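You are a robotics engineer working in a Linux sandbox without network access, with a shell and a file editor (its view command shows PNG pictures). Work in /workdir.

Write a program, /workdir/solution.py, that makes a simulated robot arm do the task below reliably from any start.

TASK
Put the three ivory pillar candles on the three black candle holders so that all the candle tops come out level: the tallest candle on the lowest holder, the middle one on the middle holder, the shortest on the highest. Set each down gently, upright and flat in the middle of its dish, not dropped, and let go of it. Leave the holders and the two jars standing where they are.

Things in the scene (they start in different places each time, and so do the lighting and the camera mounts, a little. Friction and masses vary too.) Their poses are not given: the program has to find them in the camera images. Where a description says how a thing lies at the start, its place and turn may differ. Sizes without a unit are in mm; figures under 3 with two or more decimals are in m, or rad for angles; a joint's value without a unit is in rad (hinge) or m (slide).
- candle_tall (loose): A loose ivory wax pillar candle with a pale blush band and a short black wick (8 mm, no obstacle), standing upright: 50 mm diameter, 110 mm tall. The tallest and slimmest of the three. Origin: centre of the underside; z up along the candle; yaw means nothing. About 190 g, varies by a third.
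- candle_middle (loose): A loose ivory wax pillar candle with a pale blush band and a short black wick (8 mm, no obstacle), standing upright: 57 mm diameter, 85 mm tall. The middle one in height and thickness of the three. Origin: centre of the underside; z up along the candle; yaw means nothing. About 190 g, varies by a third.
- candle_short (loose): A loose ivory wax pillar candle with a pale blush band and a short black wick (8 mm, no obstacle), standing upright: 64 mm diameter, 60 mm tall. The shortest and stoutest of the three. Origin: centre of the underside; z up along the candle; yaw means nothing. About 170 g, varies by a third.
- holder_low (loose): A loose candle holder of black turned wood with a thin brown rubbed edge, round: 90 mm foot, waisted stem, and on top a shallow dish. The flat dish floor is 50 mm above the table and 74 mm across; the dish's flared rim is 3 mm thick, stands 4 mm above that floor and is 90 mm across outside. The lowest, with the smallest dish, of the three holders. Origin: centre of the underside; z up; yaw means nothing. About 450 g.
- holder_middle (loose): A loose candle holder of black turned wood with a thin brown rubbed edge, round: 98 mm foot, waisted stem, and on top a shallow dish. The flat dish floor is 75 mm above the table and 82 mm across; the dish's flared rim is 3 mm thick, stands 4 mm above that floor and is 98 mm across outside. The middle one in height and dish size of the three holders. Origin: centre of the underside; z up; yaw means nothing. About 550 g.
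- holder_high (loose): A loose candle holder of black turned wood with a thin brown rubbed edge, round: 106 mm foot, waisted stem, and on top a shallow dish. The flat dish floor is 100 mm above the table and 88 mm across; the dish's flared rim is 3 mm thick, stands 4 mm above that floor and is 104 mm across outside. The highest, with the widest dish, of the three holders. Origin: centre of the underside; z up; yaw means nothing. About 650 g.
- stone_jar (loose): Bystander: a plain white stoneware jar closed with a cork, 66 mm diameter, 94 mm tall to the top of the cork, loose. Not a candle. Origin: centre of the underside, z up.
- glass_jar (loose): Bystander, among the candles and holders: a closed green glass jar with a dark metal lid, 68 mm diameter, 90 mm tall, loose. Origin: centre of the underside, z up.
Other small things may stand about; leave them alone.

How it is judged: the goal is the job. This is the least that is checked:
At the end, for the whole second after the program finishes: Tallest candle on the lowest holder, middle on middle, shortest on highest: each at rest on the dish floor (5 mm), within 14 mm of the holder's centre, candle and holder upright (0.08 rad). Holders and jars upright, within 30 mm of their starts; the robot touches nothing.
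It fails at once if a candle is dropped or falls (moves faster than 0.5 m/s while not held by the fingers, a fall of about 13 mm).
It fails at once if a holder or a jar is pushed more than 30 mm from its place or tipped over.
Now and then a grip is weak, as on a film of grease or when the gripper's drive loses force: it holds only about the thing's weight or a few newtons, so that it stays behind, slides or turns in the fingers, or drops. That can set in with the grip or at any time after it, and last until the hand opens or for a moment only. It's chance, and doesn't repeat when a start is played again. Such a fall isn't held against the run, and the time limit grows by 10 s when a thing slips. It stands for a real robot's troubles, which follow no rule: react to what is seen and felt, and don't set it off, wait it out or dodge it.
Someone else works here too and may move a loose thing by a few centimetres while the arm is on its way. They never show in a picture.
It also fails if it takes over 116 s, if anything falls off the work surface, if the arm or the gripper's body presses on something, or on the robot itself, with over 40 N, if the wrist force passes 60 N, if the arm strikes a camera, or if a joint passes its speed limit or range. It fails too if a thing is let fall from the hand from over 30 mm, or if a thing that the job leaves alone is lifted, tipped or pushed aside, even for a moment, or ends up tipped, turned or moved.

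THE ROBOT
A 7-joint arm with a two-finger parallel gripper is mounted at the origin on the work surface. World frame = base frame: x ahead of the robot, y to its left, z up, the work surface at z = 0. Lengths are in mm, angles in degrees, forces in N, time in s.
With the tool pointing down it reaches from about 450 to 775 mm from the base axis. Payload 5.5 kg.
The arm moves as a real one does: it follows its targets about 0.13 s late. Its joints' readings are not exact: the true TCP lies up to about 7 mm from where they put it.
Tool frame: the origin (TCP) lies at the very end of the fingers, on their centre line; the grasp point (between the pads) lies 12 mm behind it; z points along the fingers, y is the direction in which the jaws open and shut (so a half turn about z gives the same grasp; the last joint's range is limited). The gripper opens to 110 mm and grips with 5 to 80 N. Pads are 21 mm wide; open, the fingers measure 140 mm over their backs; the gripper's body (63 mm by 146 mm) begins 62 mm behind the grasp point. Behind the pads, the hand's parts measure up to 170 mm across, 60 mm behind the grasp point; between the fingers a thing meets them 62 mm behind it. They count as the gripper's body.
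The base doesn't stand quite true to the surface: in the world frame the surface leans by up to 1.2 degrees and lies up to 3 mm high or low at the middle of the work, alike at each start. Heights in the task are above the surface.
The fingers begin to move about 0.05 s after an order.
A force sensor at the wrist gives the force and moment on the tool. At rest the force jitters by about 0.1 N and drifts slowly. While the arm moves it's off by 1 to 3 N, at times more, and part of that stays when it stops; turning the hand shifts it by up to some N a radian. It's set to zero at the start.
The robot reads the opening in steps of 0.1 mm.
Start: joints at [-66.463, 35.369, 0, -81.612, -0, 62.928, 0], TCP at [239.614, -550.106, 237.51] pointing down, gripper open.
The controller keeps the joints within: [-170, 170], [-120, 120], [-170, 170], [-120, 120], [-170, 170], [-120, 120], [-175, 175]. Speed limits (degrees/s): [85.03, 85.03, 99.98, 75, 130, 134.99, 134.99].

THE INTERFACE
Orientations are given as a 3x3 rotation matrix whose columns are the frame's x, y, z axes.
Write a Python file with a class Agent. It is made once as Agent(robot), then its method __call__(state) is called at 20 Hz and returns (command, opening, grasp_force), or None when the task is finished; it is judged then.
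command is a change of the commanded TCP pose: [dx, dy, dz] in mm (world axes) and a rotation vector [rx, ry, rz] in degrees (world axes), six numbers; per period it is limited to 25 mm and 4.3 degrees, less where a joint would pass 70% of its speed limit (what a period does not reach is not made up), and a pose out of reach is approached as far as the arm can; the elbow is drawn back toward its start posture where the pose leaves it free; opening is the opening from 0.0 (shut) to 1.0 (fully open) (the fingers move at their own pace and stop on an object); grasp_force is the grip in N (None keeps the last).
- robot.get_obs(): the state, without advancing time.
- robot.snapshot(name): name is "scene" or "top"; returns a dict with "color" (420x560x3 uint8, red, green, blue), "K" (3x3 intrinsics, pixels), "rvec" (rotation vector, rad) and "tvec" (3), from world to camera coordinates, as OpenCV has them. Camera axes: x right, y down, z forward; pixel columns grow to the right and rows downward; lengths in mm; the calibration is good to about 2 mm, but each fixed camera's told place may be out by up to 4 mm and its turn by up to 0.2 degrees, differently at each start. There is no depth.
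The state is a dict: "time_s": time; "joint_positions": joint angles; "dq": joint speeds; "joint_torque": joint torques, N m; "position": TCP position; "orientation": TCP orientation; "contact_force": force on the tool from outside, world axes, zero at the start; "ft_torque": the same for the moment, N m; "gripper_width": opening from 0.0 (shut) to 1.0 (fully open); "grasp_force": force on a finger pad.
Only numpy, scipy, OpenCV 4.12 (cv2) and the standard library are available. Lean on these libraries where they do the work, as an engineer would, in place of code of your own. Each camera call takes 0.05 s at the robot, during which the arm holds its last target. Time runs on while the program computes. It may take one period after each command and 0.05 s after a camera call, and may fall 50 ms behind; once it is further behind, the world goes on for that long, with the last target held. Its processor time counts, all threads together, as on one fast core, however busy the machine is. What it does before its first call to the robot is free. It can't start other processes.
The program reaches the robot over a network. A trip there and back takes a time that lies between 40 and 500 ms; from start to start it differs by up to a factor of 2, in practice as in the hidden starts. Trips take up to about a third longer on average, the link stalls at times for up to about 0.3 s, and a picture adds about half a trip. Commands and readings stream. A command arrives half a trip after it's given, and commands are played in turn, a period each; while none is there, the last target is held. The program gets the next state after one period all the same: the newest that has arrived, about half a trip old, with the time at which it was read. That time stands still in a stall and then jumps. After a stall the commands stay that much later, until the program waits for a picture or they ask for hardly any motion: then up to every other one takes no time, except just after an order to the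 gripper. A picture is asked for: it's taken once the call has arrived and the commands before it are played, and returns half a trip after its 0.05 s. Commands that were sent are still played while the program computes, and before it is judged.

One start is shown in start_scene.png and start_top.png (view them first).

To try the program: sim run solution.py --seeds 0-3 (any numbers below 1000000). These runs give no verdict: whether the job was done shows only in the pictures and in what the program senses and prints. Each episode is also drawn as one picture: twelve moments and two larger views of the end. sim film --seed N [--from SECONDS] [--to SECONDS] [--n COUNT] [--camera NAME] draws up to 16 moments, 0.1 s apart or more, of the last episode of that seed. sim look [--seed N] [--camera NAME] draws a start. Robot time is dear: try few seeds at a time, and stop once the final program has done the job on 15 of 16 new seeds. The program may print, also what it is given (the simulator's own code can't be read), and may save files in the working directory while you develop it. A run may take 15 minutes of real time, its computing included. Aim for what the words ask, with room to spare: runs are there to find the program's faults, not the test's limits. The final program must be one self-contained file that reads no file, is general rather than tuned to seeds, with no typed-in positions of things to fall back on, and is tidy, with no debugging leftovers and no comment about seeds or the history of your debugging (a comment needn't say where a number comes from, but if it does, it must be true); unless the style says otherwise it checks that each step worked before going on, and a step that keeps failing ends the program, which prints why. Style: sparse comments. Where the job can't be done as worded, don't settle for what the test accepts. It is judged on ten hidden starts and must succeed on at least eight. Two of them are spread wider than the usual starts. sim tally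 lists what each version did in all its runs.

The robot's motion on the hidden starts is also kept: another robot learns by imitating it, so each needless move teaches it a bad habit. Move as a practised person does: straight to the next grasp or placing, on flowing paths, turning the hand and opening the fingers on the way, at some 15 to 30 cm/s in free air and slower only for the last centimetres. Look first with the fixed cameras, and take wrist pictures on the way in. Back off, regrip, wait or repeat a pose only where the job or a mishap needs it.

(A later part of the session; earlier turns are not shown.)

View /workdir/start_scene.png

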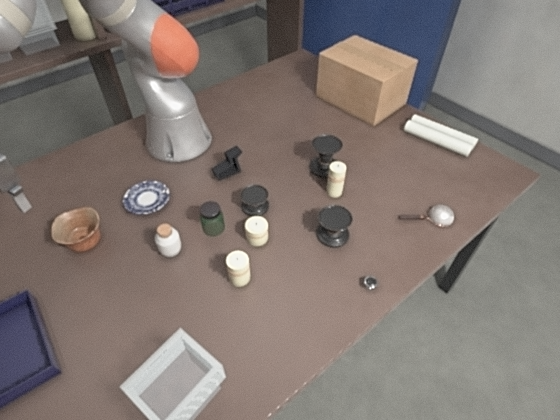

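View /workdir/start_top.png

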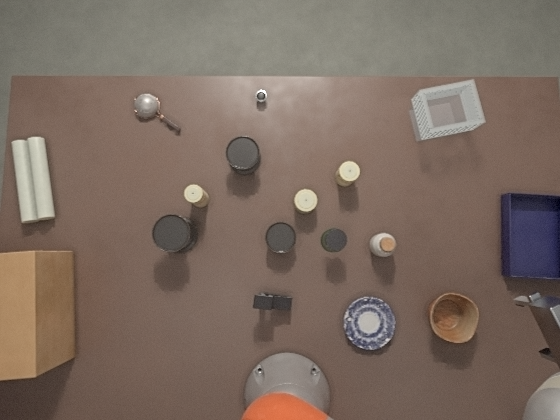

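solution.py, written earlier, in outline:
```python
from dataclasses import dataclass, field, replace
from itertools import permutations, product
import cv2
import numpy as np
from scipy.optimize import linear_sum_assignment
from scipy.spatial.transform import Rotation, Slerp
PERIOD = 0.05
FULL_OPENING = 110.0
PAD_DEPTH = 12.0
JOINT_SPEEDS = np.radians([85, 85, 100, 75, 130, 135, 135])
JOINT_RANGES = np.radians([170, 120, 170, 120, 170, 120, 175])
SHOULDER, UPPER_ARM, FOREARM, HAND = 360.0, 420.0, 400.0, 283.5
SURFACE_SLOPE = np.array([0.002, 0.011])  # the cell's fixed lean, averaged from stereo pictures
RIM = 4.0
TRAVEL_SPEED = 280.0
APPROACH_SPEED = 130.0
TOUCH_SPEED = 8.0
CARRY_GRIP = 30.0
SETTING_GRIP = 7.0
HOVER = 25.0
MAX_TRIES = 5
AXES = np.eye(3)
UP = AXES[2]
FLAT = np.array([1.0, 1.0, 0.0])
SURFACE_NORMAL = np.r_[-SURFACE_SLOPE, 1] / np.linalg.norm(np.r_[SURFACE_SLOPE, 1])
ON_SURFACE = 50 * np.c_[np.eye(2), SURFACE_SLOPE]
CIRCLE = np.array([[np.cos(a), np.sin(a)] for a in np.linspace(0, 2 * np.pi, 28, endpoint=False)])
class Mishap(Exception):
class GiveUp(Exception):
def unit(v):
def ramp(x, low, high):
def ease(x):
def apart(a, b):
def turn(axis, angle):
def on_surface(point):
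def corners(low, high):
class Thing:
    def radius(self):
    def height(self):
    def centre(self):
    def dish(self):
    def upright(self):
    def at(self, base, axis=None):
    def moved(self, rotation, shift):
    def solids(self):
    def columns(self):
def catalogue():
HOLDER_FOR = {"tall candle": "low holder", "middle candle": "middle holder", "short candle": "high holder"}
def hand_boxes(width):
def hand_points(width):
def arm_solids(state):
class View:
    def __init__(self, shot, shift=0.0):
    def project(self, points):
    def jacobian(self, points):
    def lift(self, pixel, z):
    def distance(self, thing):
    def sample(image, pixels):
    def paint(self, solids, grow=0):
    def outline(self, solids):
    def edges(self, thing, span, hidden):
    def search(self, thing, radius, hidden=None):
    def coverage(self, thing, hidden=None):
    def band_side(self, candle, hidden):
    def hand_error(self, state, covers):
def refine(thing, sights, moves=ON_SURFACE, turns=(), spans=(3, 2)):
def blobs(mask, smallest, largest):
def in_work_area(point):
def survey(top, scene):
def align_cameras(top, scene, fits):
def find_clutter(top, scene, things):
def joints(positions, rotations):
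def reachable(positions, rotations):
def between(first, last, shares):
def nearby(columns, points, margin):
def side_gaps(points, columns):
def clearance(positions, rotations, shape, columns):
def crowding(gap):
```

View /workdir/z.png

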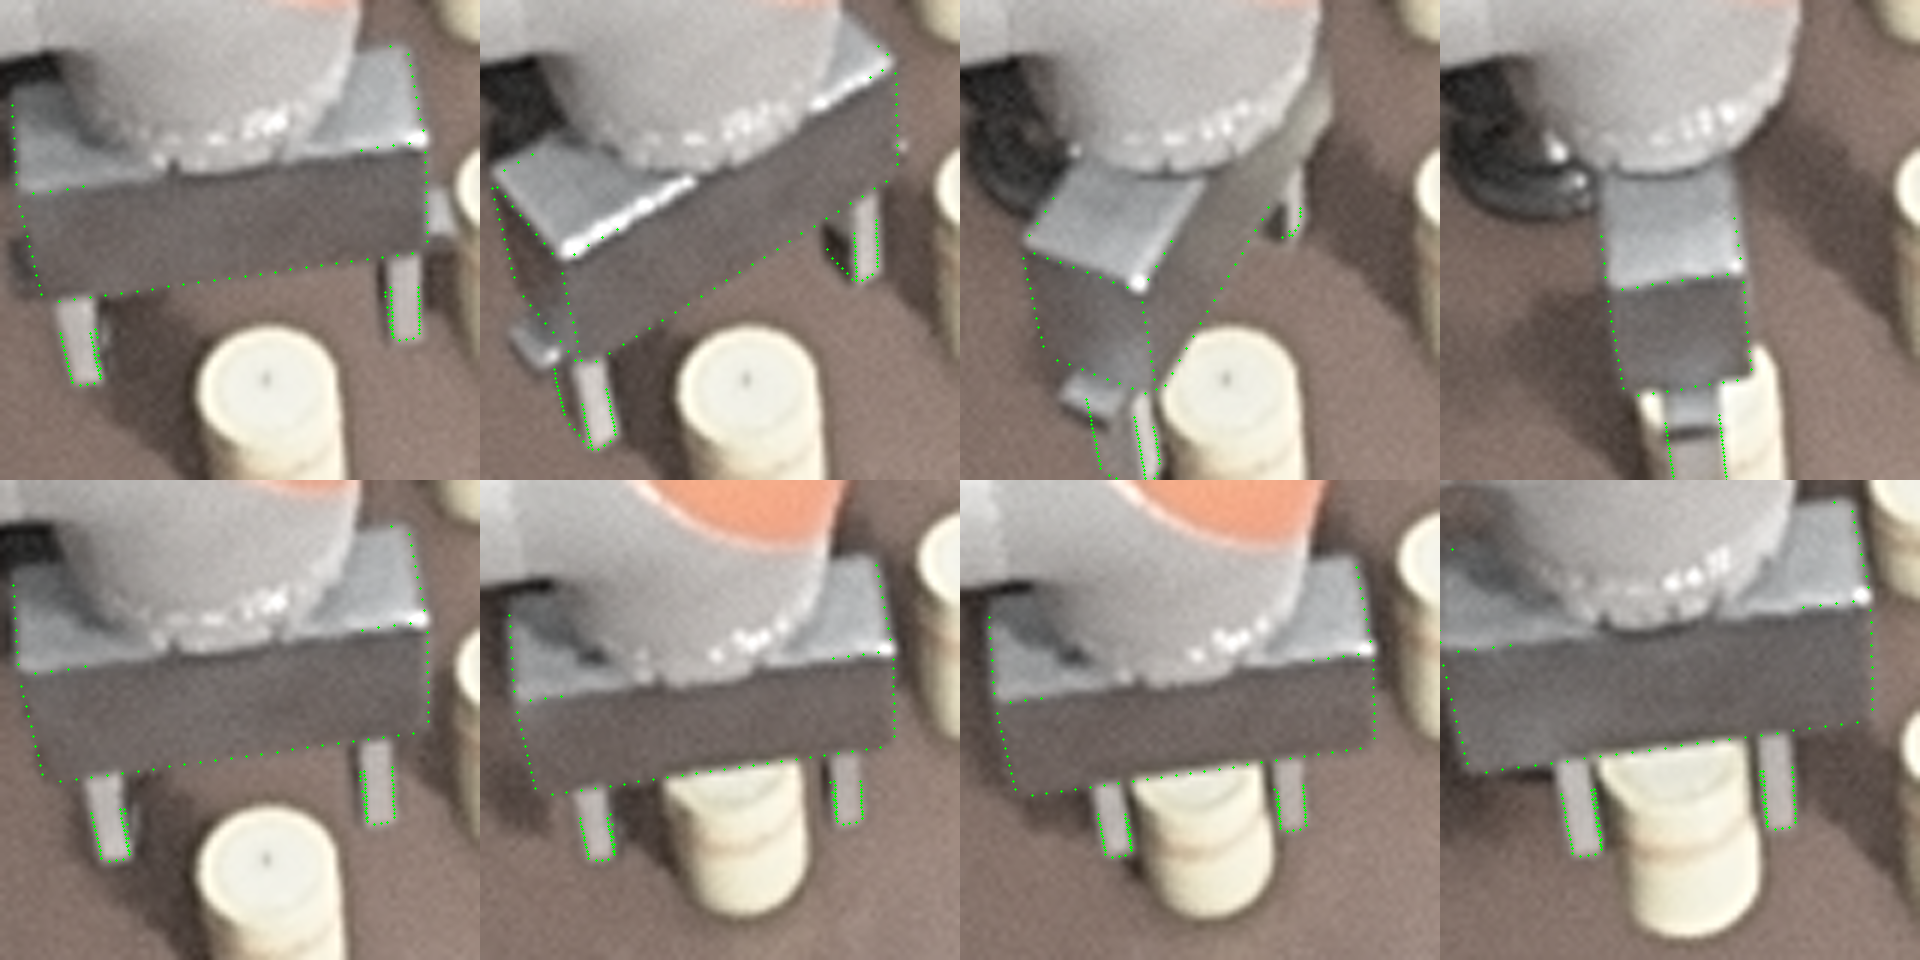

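```bash
cd /workdir; cat > t3.py <<'E'
import pickle
from solution import *
np.set_printoptions(precision=2,suppress=True,linewidth=220)
P=np.load('P.npy');T=catalogue()
o=[]
for s in (0,1,6,15):
    d=pickle.load(open(f'snap_{s}.pkl','rb'));row=[]
    for n,(a,b) in (('top',(100,120)),('scene',(125,110))):
        v=View(d[n]);e=v.evidence
        row+=[np.dstack([e['holder'],e['candle'],e['stone']])[a:a+200,b:b+300]*255,np.dstack([-v.contrast['holder']*100]*3)[a:a+200,b:b+300]]
    o.append(np.hstack(row))
cv2.imwrite('z.png',cv2.resize(np.vstack(o).clip(0,255).astype('u1'),None,fx=1.5,fy=1.5))
st=np.arange(-4,4.1,.5);print(st)
for n in('top','scene'):
 for ks in((0,1,2),(3,4,5)):
  A=[];B=[]
  for s in range(16):
    v=View(pickle.load(open(f'snap_{s}.pkl','rb'))[n])
    for k in ks:
        t,_=refine(T[k].at(P[(P[:,0]==s)&(P[:,1]==k)][0,2:5]),[(v,None)])
        p,nn=v.outline(t.solids());q=v.project(p)[:,None]+st[:,None]*nn[:,None]
        A.append(v.sample(v.light,q));B.append(v.sample(-v.contrast['holder']-.8*v.light,q))
  print(n,ks,np.median(np.vstack(A),0),np.median(np.vstack(B),0),sep='\n')
E
python3 t3.py
```

View /workdir/z.png

```text
[-4.  -3.5 -3.  -2.5 -2.  -1.5 -1.  -0.5  0.   0.5  1.   1.5  2.   2.5  3.   3.5  4. ]
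top
(0, 1, 2)
[1.76 1.76 1.75 1.74 1.73 1.69 1.6  1.45 1.26 1.06 0.97 0.95 0.95 0.96 0.97 0.98 0.99]
[0.16 0.18 0.2  0.23 0.26 0.3  0.36 0.44 0.56 0.7  0.83 0.92 0.96 0.98 0.99 0.99 0.99]
top
(3, 4, 5)
[0.74 0.73 0.71 0.68 0.65 0.64 0.65 0.7  0.77 0.84 0.9  0.94 0.97 0.99 0.99 1.   1.  ]
[0.2  0.23 0.28 0.35 0.44 0.55 0.64 0.71 0.75 0.77 0.8  0.83 0.86 0.89 0.91 0.93 0.95]
scene
(0, 1, 2)
[1.86 1.86 1.85 1.85 1.82 1.77 1.67 1.5  1.31 1.14 1.01 0.95 0.94 0.95 0.97 0.98 0.99]
[0.16 0.17 0.19 0.21 0.23 0.27 0.32 0.4  0.5  0.63 0.76 0.86 0.92 0.95 0.96 0.96 0.96]
scene
(3, 4, 5)
[0.72 0.71 0.7  0.69 0.7  0.71 0.74 0.77 0.81 0.85 0.89 0.92 0.94 0.96 0.97 0.97 0.98]
[0.2  0.24 0.29 0.36 0.43 0.52 0.6  0.67 0.72 0.76 0.8  0.84 0.88 0.91 0.93 0.95 0.96]
```

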